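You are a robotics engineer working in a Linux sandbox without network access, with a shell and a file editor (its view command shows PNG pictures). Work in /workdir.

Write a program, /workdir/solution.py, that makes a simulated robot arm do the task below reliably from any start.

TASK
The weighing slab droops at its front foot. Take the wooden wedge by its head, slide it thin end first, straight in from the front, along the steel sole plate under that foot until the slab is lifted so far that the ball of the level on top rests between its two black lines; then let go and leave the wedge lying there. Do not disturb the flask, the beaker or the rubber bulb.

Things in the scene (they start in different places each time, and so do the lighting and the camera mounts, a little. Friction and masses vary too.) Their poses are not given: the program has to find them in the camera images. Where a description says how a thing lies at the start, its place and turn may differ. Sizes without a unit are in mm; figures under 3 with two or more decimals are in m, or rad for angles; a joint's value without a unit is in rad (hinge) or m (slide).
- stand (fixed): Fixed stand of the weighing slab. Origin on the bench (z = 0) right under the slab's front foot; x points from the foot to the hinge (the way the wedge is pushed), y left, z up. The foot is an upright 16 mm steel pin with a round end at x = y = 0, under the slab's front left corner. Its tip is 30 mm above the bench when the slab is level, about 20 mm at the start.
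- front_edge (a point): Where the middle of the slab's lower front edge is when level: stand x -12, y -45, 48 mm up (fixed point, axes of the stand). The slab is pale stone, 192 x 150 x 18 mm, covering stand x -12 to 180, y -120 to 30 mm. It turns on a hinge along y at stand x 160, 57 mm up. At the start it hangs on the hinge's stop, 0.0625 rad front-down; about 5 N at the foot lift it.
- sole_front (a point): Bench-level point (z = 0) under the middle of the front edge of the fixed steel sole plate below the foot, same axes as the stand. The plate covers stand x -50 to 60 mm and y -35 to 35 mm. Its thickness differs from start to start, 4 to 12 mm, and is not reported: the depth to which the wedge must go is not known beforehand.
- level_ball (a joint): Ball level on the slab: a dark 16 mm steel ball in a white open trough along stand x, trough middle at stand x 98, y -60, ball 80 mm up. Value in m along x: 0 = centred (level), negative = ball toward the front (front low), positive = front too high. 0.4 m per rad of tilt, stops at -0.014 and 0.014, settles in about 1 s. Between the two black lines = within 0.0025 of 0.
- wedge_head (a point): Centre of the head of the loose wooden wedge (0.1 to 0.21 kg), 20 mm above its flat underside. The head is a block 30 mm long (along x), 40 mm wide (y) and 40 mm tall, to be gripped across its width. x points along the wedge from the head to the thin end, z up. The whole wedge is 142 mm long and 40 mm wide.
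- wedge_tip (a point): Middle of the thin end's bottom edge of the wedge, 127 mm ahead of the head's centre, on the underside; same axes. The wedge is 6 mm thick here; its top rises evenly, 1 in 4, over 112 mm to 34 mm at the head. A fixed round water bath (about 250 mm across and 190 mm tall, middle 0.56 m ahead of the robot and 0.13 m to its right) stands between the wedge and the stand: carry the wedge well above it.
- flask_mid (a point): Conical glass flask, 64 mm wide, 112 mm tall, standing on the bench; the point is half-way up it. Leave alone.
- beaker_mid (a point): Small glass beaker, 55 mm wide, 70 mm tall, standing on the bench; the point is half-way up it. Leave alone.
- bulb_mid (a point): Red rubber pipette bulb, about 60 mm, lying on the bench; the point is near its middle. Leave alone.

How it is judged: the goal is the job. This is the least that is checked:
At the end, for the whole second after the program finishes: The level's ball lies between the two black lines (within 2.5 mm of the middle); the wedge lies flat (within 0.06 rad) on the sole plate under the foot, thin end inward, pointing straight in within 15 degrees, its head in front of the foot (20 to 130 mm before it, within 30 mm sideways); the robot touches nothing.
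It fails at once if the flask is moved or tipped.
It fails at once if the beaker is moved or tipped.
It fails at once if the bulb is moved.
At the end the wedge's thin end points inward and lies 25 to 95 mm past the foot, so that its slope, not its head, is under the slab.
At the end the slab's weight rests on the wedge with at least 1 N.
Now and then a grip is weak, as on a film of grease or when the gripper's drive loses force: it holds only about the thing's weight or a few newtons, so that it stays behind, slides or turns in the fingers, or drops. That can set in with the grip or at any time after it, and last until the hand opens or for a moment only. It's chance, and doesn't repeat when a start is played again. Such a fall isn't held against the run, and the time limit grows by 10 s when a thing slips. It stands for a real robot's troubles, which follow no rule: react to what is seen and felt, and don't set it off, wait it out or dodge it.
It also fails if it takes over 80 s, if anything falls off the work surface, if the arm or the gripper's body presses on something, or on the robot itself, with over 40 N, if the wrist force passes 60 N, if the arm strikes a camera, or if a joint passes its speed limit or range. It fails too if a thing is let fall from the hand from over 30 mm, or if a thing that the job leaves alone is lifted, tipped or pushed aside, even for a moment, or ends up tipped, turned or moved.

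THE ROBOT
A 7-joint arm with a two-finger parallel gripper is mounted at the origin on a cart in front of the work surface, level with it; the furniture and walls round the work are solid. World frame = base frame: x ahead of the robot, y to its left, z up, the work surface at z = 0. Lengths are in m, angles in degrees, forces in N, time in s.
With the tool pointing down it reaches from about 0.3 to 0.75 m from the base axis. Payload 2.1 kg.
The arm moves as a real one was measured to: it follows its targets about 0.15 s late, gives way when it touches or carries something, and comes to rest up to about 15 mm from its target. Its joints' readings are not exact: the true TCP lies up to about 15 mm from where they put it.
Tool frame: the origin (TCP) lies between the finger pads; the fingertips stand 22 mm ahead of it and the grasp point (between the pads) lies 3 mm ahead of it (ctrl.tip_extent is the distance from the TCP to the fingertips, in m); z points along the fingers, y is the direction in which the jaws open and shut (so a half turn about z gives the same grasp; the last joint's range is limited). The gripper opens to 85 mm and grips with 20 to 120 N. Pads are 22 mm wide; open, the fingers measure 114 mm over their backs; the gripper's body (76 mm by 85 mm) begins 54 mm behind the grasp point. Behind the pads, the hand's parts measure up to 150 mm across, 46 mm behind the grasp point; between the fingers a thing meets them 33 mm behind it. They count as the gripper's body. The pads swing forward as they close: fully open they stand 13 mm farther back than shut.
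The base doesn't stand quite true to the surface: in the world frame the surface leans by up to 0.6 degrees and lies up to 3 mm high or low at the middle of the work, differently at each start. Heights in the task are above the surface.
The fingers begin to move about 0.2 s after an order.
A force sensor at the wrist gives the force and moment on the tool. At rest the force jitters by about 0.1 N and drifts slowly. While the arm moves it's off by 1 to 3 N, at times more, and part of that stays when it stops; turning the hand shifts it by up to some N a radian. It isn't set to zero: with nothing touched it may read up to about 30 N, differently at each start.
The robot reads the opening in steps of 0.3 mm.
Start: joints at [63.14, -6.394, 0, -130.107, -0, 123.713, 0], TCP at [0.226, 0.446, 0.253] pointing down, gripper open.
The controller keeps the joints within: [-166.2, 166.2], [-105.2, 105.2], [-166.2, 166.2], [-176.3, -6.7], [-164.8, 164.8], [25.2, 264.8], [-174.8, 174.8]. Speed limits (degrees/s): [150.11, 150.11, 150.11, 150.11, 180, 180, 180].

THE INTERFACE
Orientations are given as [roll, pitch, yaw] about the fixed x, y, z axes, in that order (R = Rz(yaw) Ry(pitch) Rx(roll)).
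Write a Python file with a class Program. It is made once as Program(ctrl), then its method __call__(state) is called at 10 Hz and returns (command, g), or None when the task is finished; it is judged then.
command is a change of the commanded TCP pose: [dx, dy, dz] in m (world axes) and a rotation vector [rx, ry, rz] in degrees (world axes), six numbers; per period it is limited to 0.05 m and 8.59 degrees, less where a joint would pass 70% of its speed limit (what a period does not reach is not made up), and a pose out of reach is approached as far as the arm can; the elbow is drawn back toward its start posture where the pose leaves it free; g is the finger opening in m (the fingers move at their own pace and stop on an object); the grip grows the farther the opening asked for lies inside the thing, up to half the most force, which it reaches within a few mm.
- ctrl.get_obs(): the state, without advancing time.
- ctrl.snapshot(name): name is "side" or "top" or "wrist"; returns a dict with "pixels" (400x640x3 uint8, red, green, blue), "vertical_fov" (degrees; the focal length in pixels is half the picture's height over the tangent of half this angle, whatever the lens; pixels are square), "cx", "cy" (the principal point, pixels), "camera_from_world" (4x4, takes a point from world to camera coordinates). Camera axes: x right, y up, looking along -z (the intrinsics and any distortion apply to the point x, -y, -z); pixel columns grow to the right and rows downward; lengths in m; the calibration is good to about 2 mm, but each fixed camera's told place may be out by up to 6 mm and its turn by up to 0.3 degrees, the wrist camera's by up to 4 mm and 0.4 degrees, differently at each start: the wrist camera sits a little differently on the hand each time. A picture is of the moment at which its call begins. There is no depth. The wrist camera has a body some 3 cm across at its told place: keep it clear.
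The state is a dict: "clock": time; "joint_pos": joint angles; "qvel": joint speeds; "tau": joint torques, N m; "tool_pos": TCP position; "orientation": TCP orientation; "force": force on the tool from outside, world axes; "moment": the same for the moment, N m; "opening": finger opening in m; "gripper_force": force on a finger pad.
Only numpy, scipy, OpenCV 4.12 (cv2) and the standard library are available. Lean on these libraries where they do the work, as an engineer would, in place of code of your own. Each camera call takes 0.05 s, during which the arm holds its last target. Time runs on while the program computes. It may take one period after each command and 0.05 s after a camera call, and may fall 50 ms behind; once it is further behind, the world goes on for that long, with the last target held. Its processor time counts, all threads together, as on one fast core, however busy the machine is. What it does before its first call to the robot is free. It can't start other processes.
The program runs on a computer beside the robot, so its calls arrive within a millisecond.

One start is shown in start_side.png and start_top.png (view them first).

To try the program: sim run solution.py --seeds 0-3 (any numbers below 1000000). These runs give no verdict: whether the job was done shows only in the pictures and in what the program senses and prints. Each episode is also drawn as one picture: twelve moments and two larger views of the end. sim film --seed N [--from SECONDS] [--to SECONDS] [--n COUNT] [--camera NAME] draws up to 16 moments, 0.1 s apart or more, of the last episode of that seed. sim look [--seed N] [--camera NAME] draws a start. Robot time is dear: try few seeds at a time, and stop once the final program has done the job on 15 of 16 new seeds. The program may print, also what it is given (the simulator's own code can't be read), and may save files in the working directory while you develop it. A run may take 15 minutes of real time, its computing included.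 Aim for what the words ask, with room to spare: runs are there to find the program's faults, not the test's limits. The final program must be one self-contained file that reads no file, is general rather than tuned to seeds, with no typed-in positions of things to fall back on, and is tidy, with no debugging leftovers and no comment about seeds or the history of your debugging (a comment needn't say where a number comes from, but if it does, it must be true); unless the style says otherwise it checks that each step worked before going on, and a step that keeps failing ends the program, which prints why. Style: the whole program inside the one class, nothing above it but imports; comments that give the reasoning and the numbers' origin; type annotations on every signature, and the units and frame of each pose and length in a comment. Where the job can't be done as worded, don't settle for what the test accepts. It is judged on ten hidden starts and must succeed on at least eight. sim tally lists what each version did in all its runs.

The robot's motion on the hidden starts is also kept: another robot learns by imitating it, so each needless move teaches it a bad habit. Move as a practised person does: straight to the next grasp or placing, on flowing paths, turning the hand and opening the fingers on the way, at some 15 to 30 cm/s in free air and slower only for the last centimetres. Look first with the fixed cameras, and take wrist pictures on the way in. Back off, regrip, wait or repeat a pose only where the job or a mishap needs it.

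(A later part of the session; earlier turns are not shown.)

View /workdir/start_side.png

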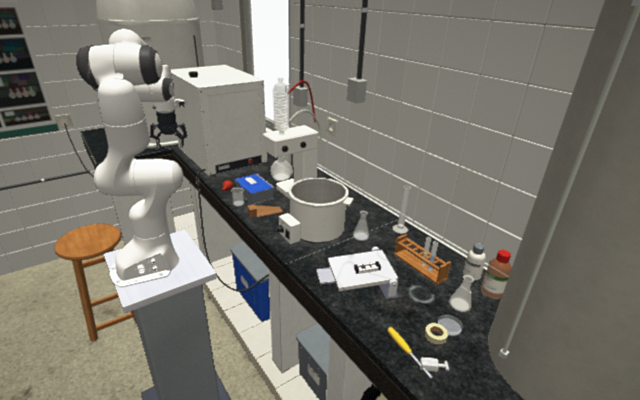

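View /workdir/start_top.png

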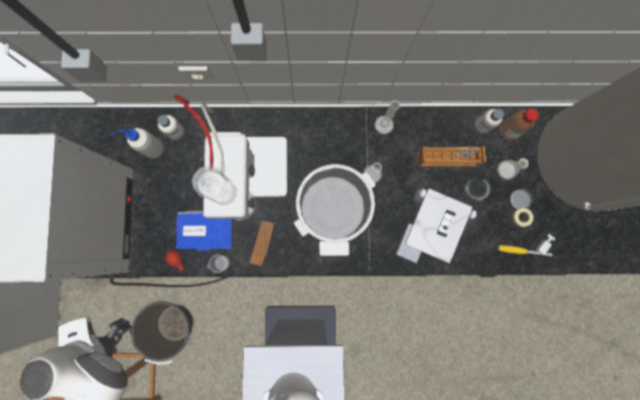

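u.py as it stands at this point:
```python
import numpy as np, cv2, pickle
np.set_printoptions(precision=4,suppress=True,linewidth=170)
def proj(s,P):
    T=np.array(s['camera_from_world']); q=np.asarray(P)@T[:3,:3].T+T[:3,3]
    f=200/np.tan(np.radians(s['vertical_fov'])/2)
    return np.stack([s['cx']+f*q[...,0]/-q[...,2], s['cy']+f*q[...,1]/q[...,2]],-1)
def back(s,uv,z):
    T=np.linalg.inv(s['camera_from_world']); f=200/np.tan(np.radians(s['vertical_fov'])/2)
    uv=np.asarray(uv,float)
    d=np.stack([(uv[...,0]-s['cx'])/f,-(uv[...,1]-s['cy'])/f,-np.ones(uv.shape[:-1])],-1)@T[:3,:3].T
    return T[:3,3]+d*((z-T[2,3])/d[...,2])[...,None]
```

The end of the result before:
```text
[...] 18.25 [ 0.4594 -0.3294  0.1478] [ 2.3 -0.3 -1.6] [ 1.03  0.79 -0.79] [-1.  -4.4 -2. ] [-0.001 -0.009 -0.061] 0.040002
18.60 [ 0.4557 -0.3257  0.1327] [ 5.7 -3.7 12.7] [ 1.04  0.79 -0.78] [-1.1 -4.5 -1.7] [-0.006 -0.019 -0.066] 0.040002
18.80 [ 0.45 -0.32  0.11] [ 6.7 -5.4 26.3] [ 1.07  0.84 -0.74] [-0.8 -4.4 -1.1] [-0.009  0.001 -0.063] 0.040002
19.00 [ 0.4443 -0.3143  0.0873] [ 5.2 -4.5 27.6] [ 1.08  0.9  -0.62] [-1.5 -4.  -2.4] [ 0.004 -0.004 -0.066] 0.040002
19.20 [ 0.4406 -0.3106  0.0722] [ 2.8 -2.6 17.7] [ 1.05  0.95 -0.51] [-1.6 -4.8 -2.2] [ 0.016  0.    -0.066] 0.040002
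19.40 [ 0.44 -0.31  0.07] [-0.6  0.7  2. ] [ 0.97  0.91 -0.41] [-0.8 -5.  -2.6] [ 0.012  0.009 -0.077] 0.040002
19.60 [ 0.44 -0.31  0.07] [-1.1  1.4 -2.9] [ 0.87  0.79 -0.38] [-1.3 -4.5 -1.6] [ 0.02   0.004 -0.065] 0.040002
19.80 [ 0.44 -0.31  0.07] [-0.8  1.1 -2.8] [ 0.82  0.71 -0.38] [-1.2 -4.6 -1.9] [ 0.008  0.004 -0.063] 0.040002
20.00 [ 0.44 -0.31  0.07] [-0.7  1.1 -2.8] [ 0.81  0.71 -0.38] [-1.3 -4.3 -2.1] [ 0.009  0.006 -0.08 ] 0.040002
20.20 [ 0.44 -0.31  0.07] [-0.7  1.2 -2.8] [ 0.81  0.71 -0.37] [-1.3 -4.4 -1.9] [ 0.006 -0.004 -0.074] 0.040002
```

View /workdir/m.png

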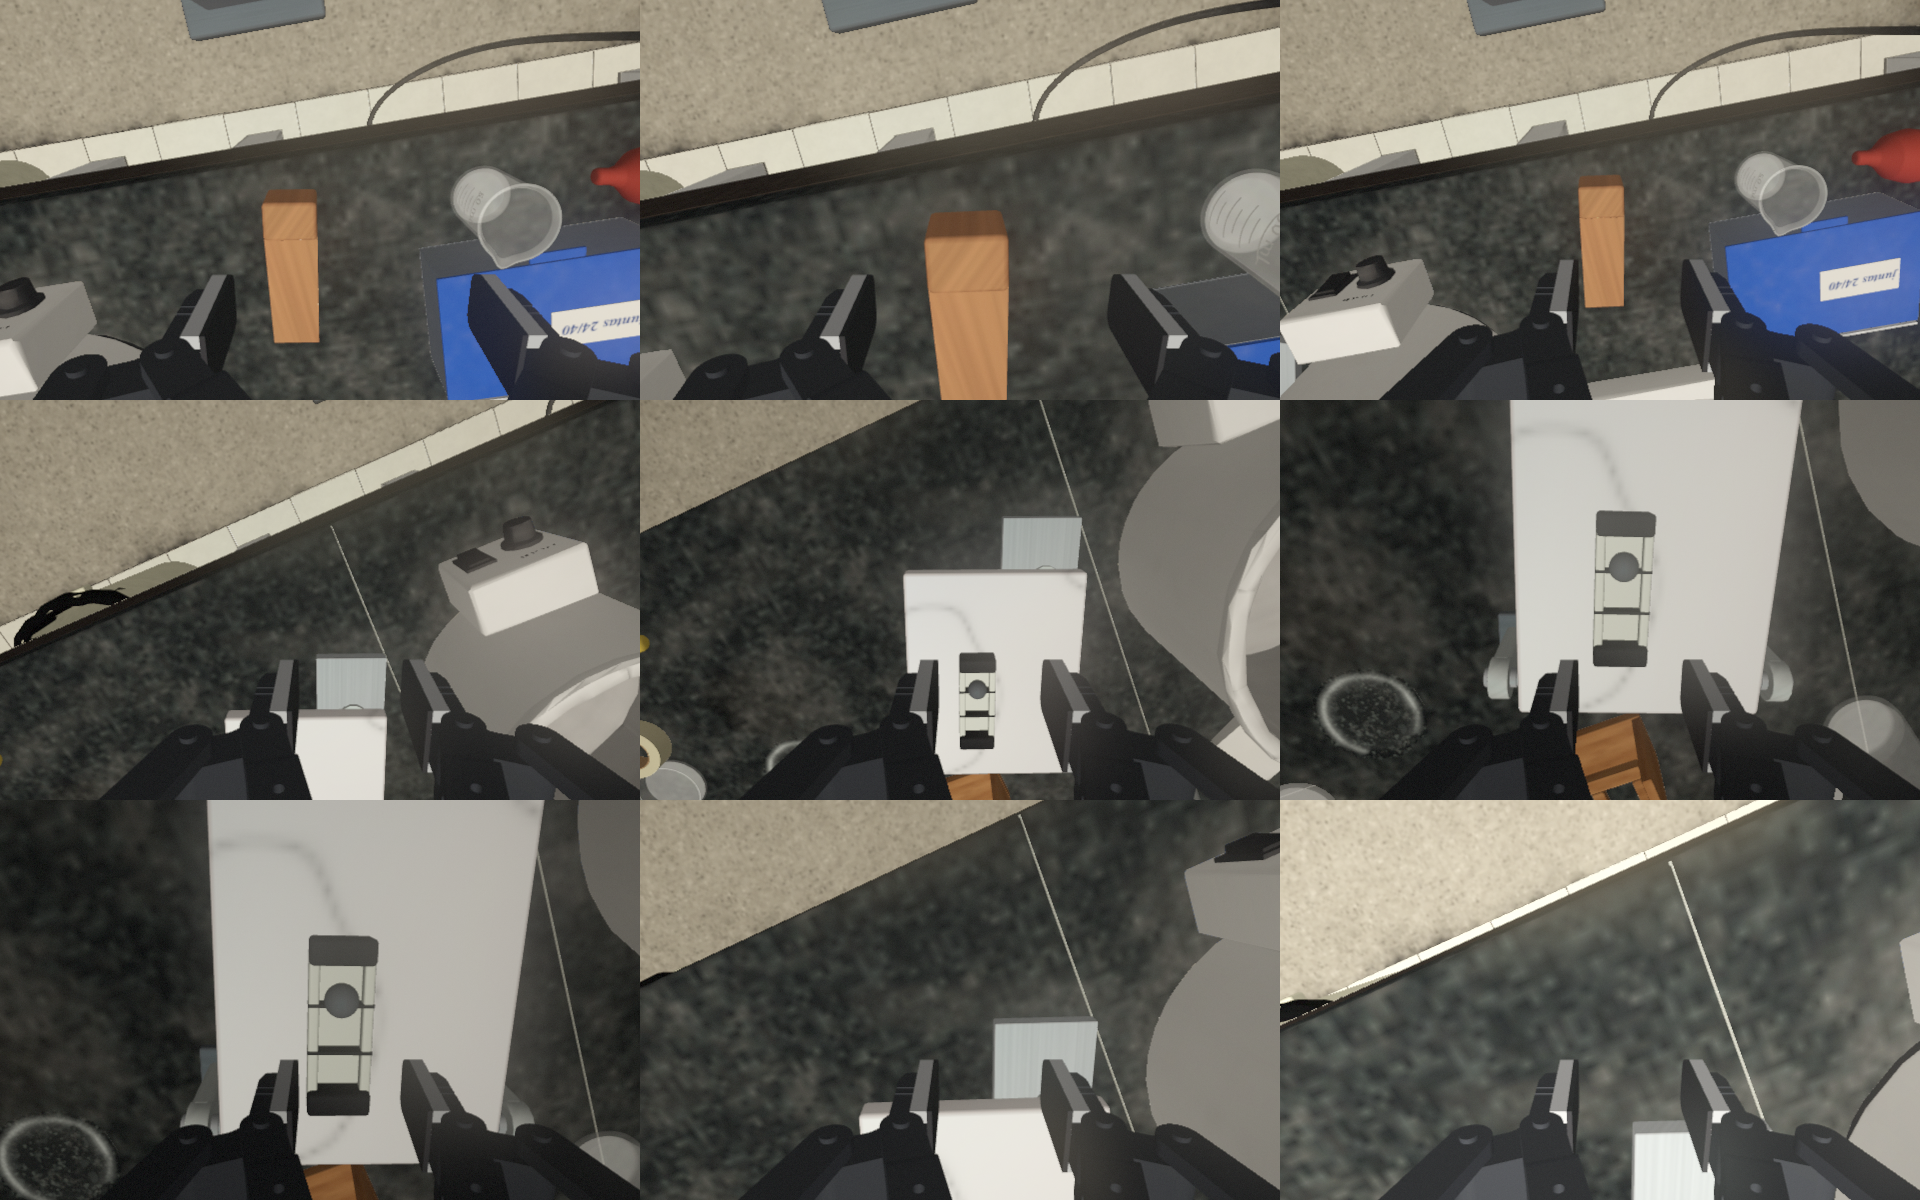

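```bash
cd /workdir; python -c "
from u import *
L,P=pickle.load(open('d/fly.pkl','rb'))
z=lambda im,k:cv2.resize(im,None,fx=k,fy=k,interpolation=cv2.INTER_CUBIC)
n=lambda im,k:cv2.resize(im,None,fx=k,fy=k,interpolation=cv2.INTER_NEAREST)
a=np.hstack([z(P[8]['top']['pixels'][140:340,270:500],3),z(P[8]['side']['pixels'][130:330,200:430],3),z(P[6]['wrist']['pixels'][125:325,270:420],3)])
b=np.hstack([n(P[0]['top']['pixels'][170:210,395:441],15),n(P[0]['side']['pixels'][218:258,343:389],15),z(P[5]['wrist']['pixels'][85:285,270:420],3)])
cv2.imwrite('m.png',np.vstack([a,b])[...,::-1])
for c in ('top','side'):
  d=P[0][c]['pixels'].astype(float)-P[1][c]['pixels']; print(d[170:260,390:440].std(),d[170:260,390:440].mean())
print(P[0]['top']['pixels'][176:204,408:426,1])
"
```

View /workdir/m.png

```text
2.024188521721177 -0.040296296296296295
1.4082907870944443 -1.320148148148148
[[241 241 241 242 241 241 236 217 169 136 132 151 182 213 228 235 238 241]
 [241 241 241 242 240 239 227 189 135  92  79  92 118 151 181 205 219 232]
 [241 241 241 241 240 237 222 186 150 117  84  73  74  92 113 135 162 206]
 [241 242 242 240 238 233 219 204 196 172 141 121 101  83  73  84 119 185]
 [241 241 241 239 236 227 217 221 223 217 205 189 161 130 101  98 136 199]
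 [241 241 240 237 229 219 217 228 233 233 232 227 215 189 155 154 180 223]
 [241 240 239 235 224 209 215 229 234 237 237 237 233 220 198 202 220 236]
 [241 240 237 234 220 201 208 223 232 236 238 238 236 228 221 225 233 240]
 [241 239 237 232 220 205 207 215 219 225 231 235 234 229 229 235 238 241]
 [240 238 236 228 219 218 220 217 212 210 216 222 224 222 230 238 241 243]
 [239 237 233 224 219 226 231 229 222 215 206 202 203 213 228 238 242 243]
 [238 236 231 218 218 230 235 236 235 229 220 211 199 213 230 240 242 243]
 [238 235 226 214 221 230 236 238 237 236 231 223 216 224 234 240 243 243]
 [236 232 221 210 221 227 232 234 235 237 235 228 228 235 238 242 243 243]
 [233 224 208 201 215 216 215 218 225 230 230 226 231 239 241 242 243 243]
 [229 215 196 199 196 180 170 171 192 210 219 223 233 239 242 243 243 243]
 [225 208 206 209 185 148 122 124 145 170 197 219 234 240 242 243 243 243]
 [220 209 216 218 192 137 107 105 120 149 183 217 232 240 242 243 243 243]
 [218 213 222 223 207 166 130 124 142 167 201 223 235 241 242 243 243 243]
 [210 213 223 227 223 206 180 175 180 200 224 234 240 242 242 243 243 243]
 [181 186 206 217 225 224 219 213 213 219 233 238 241 242 243 242 243 243]
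 [137 133 151 176 199 217 221 220 215 224 235 240 242 242 242 243 243 243]
 [105  80  92 111 142 172 190 192 198 222 235 240 242 242 242 242 242 242]
 [118  86  72  71  89 110 130 141 167 212 235 241 242 242 242 243 242 242]
 [170 137 115  98  83  74  78  95 137 198 234 240 242 242 242 242 242 242]
 [218 200 179 161 134 108  88  96 143 205 235 241 242 242 242 242 242 242]
 [234 227 220 214 198 174 150 150 186 224 238 241 242 241 242 242 242 242]
 [237 235 231 230 229 222 214 213 225 235 241 242 242 242 242 242 242 242]]
```

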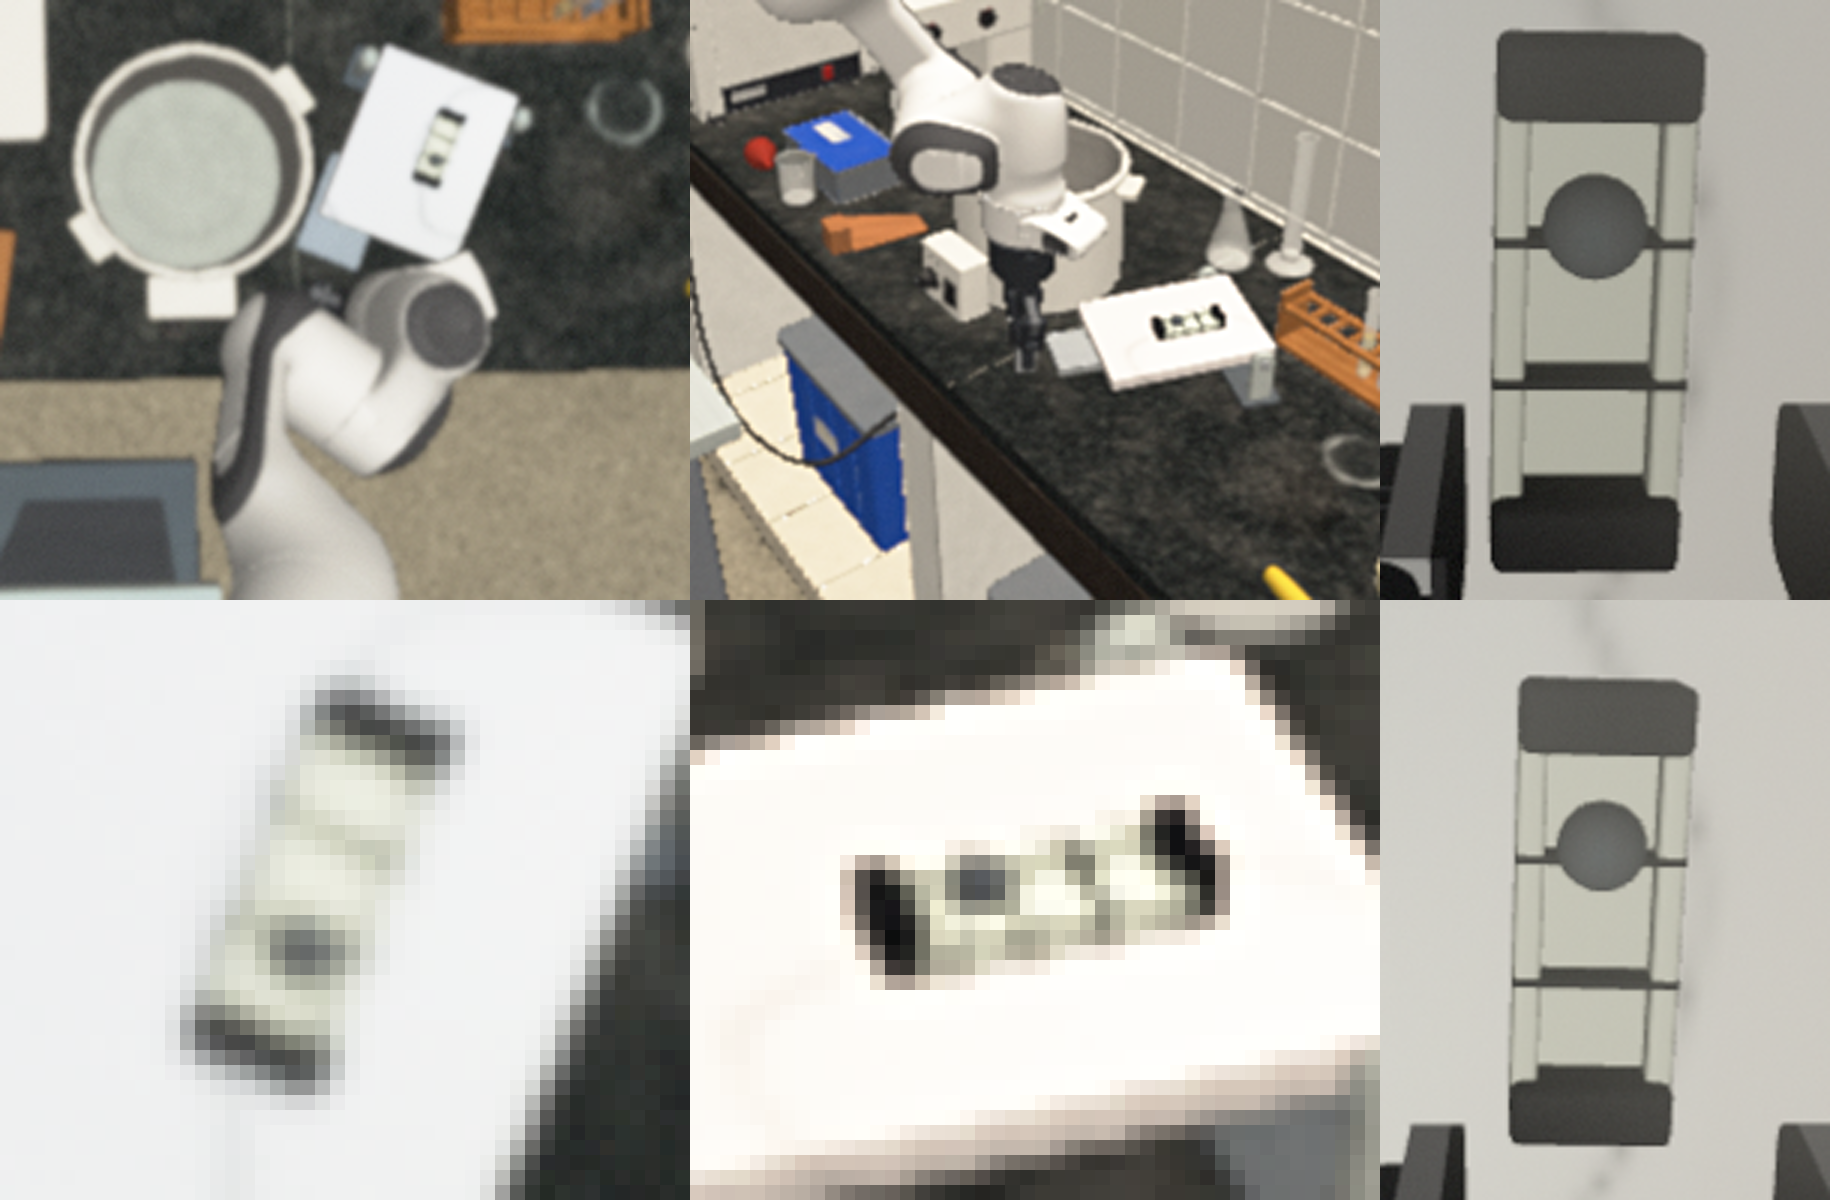

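```bash
cd /workdir; mkdir -p L; for s in $(seq 0 35); do for c in top side; do f=$(sim look --seed $s --camera $c | awk '{print $2}'); mv $f L/${c}_$s.png; done; done
cat > reg.py <<'E'
from u import *
d=pickle.load(open('d/start_94039092.pkl','rb'))
sift=cv2.SIFT_create(contrastThreshold=.01); k0,d0=sift.detectAndCompute(d['top']['pixels'],None)
X,Y=np.meshgrid(np.arange(.8,.3,-.002),np.arange(.3,-.65,-.002),indexing='ij')
uv=proj(d['top'],np.stack([X,Y,0*X],-1)).astype('f')
O=[]
for s in range(24):
    im=cv2.imread(f'L/top_{s}.png')[...,::-1].copy(); m=np.zeros((400,640),'u1'); m[100:290]=1
    k,e=sift.detectAndCompute(im,m); M=cv2.BFMatcher(crossCheck=True).match(d0,e)
    H,_=cv2.estimateAffine2D(np.float32([k0[a.queryIdx].pt for a in M]),np.float32([k[a.trainIdx].pt for a in M]),ransacReprojThreshold=1)
    w=cv2.transform(uv,H); o=cv2.remap(im,w[...,0],w[...,1],cv2.INTER_CUBIC); cv2.putText(o,str(s),(5,240),0,.7,(0,255,0),2); O.append(o)
cv2.imwrite('m.png',np.vstack([np.hstack(O[i:i+4]) for i in range(0,24,4)])[...,::-1])
E
python reg.py
```

View /workdir/m.png

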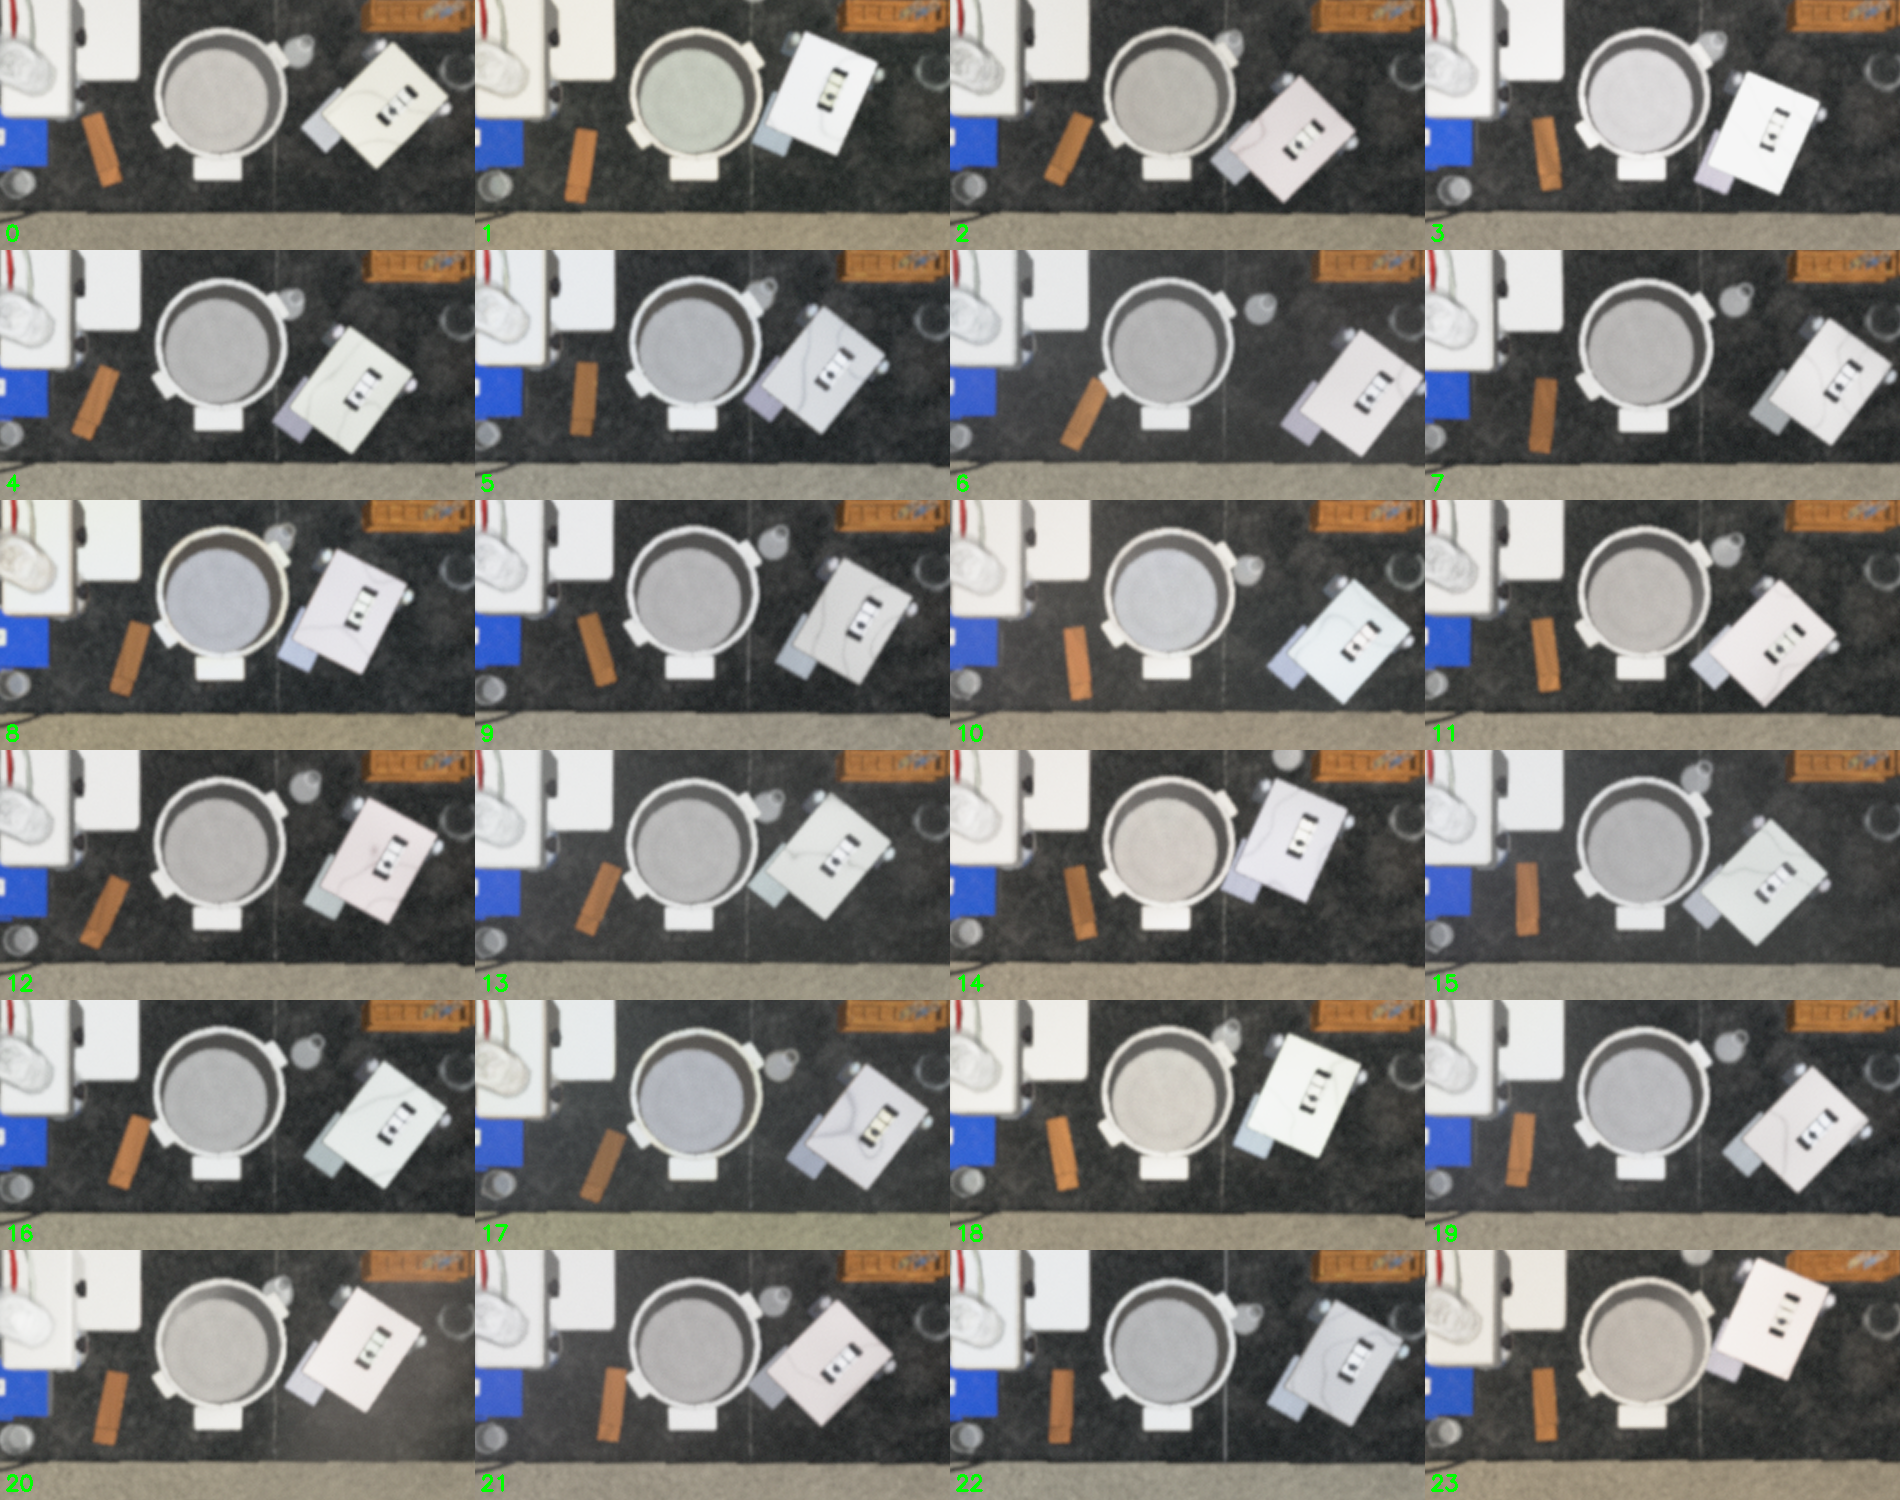

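```bash
cd /workdir; cat > tri.py <<'E'
from u import *
from scipy.optimize import least_squares
from scipy.spatial.transform import Rotation as R
L,P=pickle.load(open('d/fly.pkl','rb'))
def tri(obs):
    r=least_squares(lambda p:np.concatenate([proj(s,p)-uv for s,uv in obs]),[.5,-.1,.05]); return r.x,np.abs(r.fun).max()
T,S=P[8]['top'],P[8]['side']
t=lambda x,y:(T,np.array([270+(x-1)/3,140+(y-1)/3])); s=lambda x,y:(S,np.array([200+(x-691)/3,130+(y-1)/3]))
print('box front right top',tri([t(236,318),s(957,270)]),'front left',tri([t(148,318),s(922,240)]))
print('box w/ wrist',tri([t(236,318),s(957,270),(P[3]['wrist'],np.array([467,195]))]))
print('slab corners',tri([t(321,215),s(1079,304)]),tri([t(387,44),s(1229,275)]),tri([t(518,97),s(1274,346)]))
print('mount',tri([t(468,252),s(1106,222)]),tri([t(497,315),s(1078,252)]),P[8]['st']['tool_pos'])
print('handle',tri([t(300,88),s(1132,186)]))
print('rim',back(T,[t(72,165)[1],t(313,165)[1],t(193,43)[1],t(193,284)[1]],.17))
ims=[]
for c in (T,S,P[3]['wrist'],P[4]['wrist']):
    if c is S: c=P[0]['side']
    im=cv2.resize(c['pixels'],None,fx=1.5,fy=1.5)
    a=np.linspace(0,6.28,100)
    for r,z in ((.105,0),(.115,.17)):
        for p in proj(c,np.c_[.585+r*np.cos(a),-.128+r*np.sin(a),z+0*a]): cv2.circle(im,tuple(np.clip(p*1.5,-9999,9999).astype(int).tolist()),1,(255,0,0))
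    ims.append(im)
cv2.imwrite('m.png',np.vstack([np.hstack(ims[:2]),np.hstack(ims[2:])])[...,::-1])
E
python tri.py
```

View /workdir/m.png

View /workdir/pics/film_4_1.png

```text
box front right top (array([ 0.4392, -0.1701,  0.089 ]), np.float64(1.5107686209552753)) front left (array([ 0.4418, -0.0809,  0.0855]), np.float64(2.0493387645170174))
box w/ wrist (array([ 0.4435, -0.1885,  0.0929]), np.float64(6.733043361948091))
slab corners (array([ 0.5462, -0.2679,  0.047 ]), np.float64(2.3228198913108713)) (array([ 0.7258, -0.3423,  0.0548]), np.float64(2.0563050906378066)) (array([ 0.6654, -0.4784,  0.0571]), np.float64(1.584207776128892))
mount (array([ 0.5014, -0.3715,  0.2323]), np.float64(1.8329425035864801)) (array([ 0.4441, -0.3964,  0.2306]), np.float64(1.9531396994113948)) [ 0.4393 -0.3088  0.0672]
handle (array([ 0.6634, -0.232 ,  0.1553]), np.float64(0.8664038368225988))
rim [[ 0.589  -0.0069  0.17  ]
 [ 0.5847 -0.2392  0.17  ]
 [ 0.7056 -0.1261  0.17  ]
 [ 0.4725 -0.1209  0.17  ]]
```

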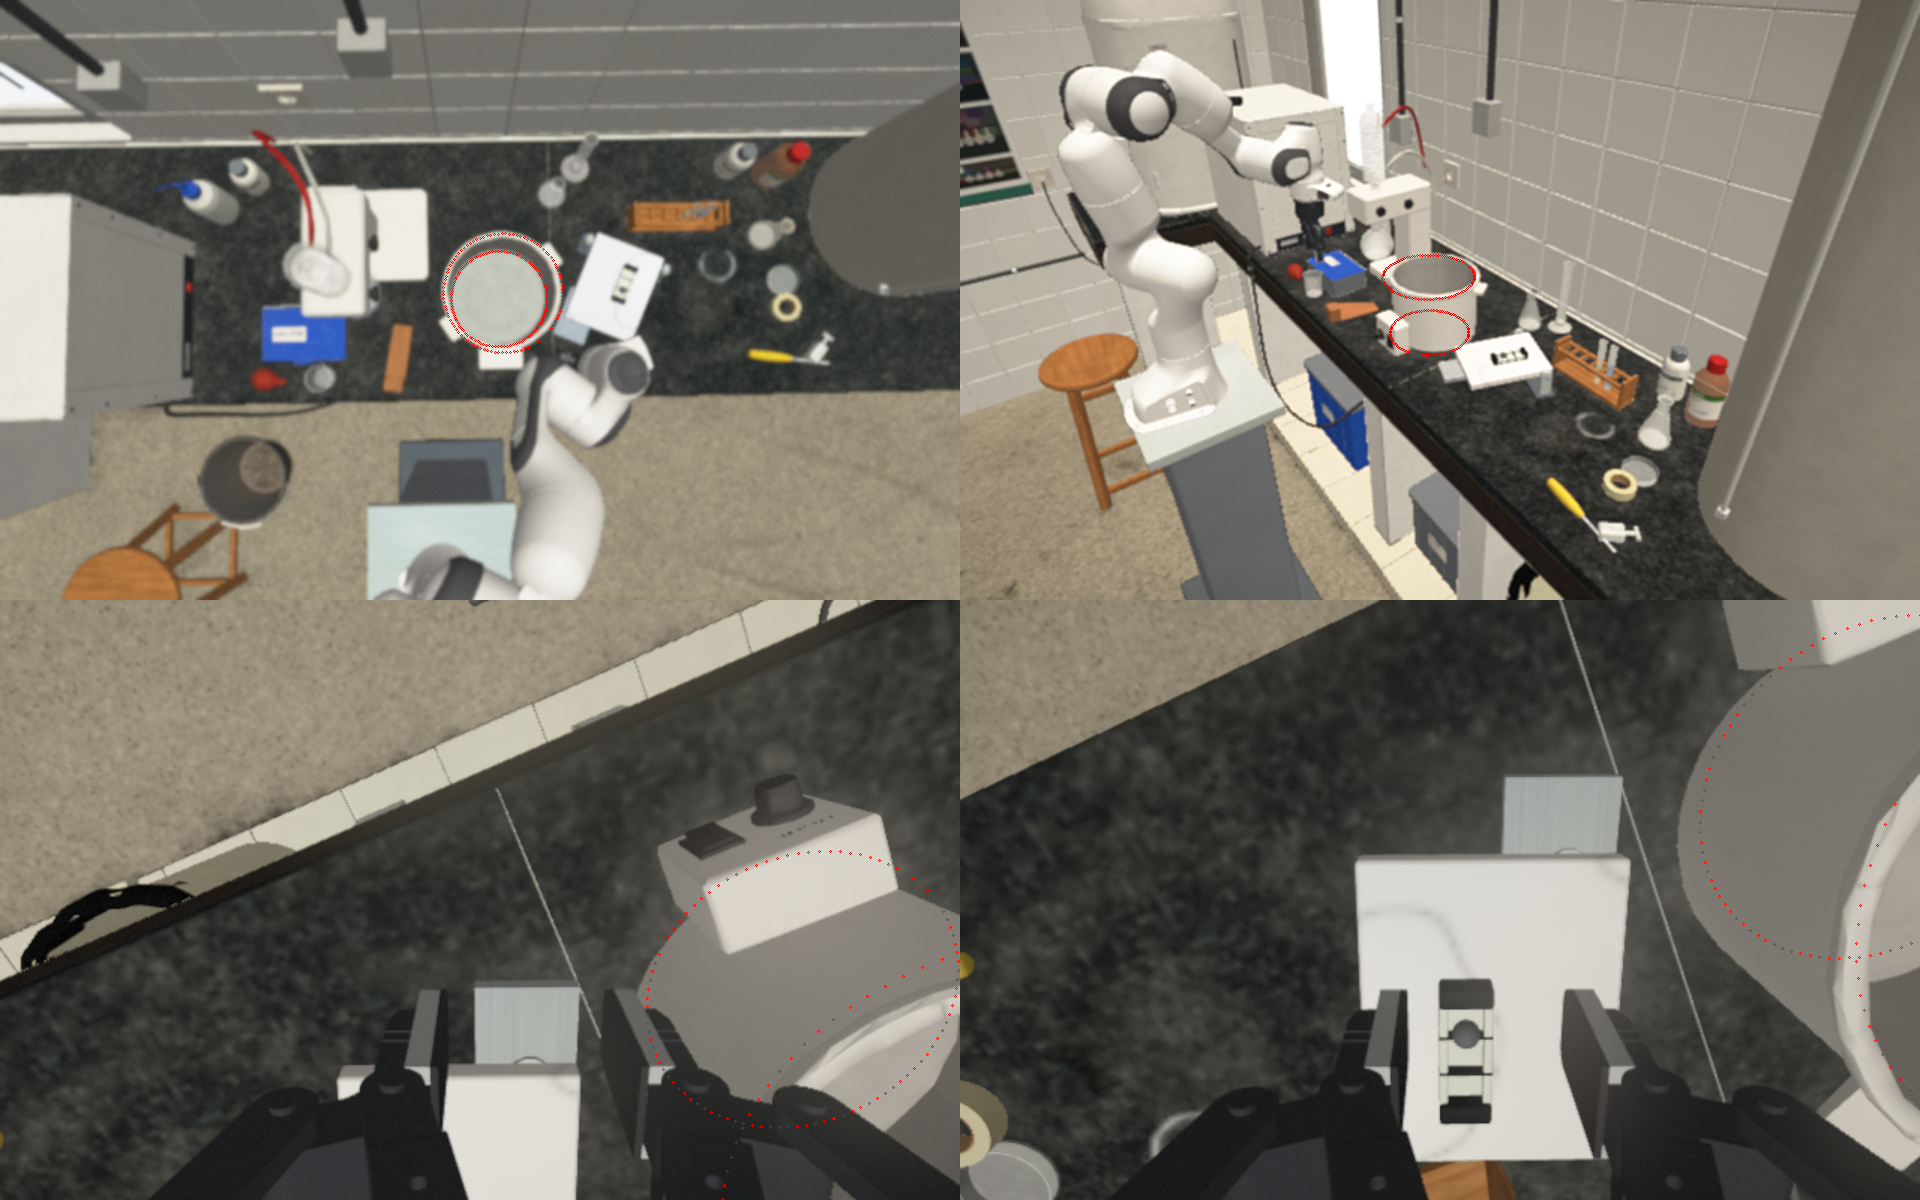

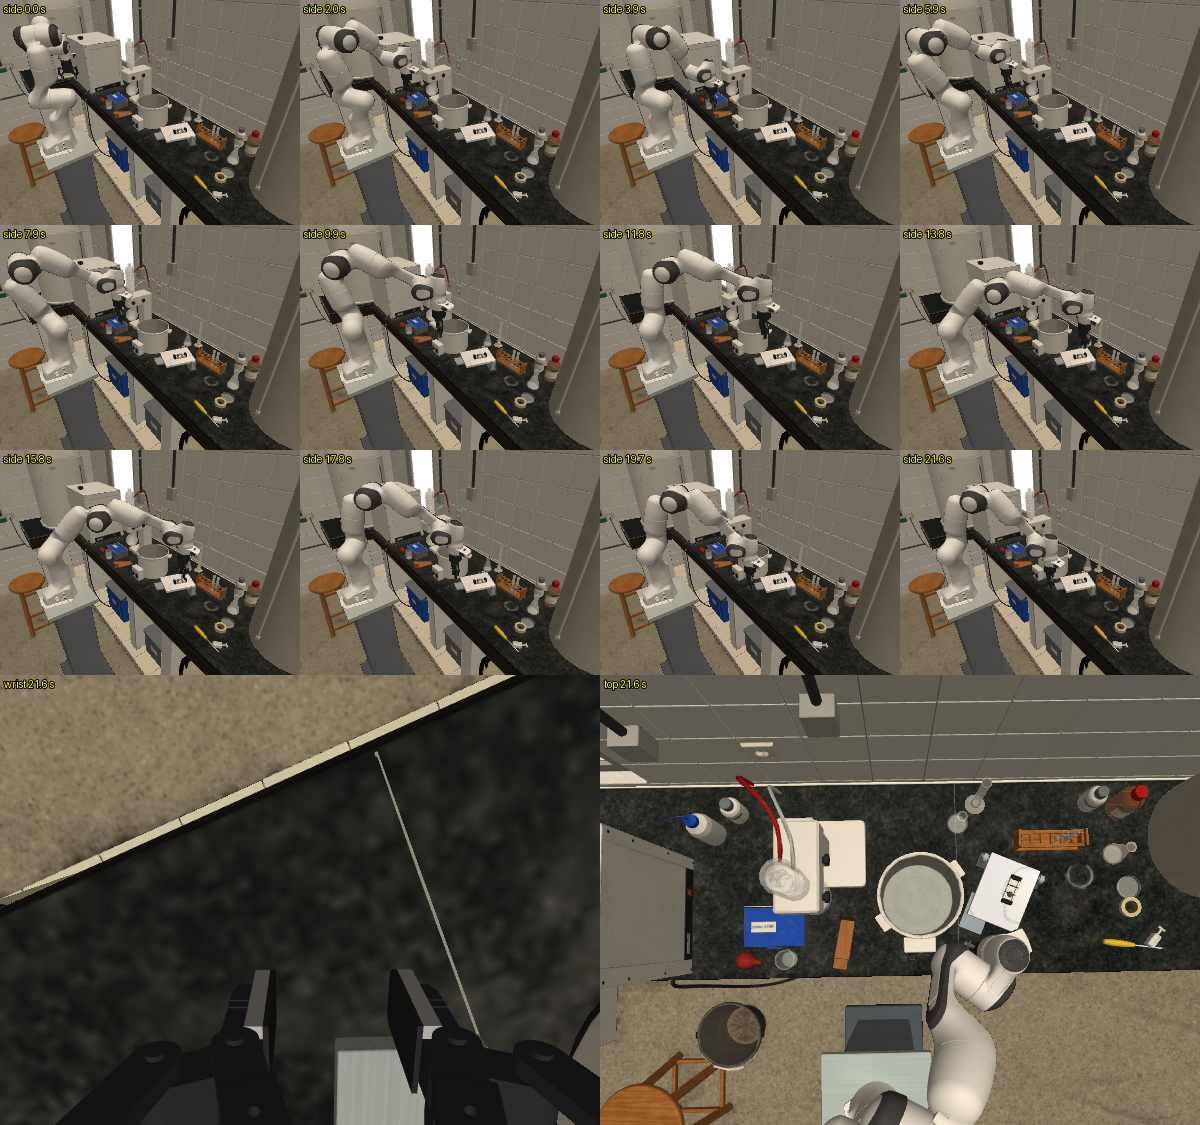

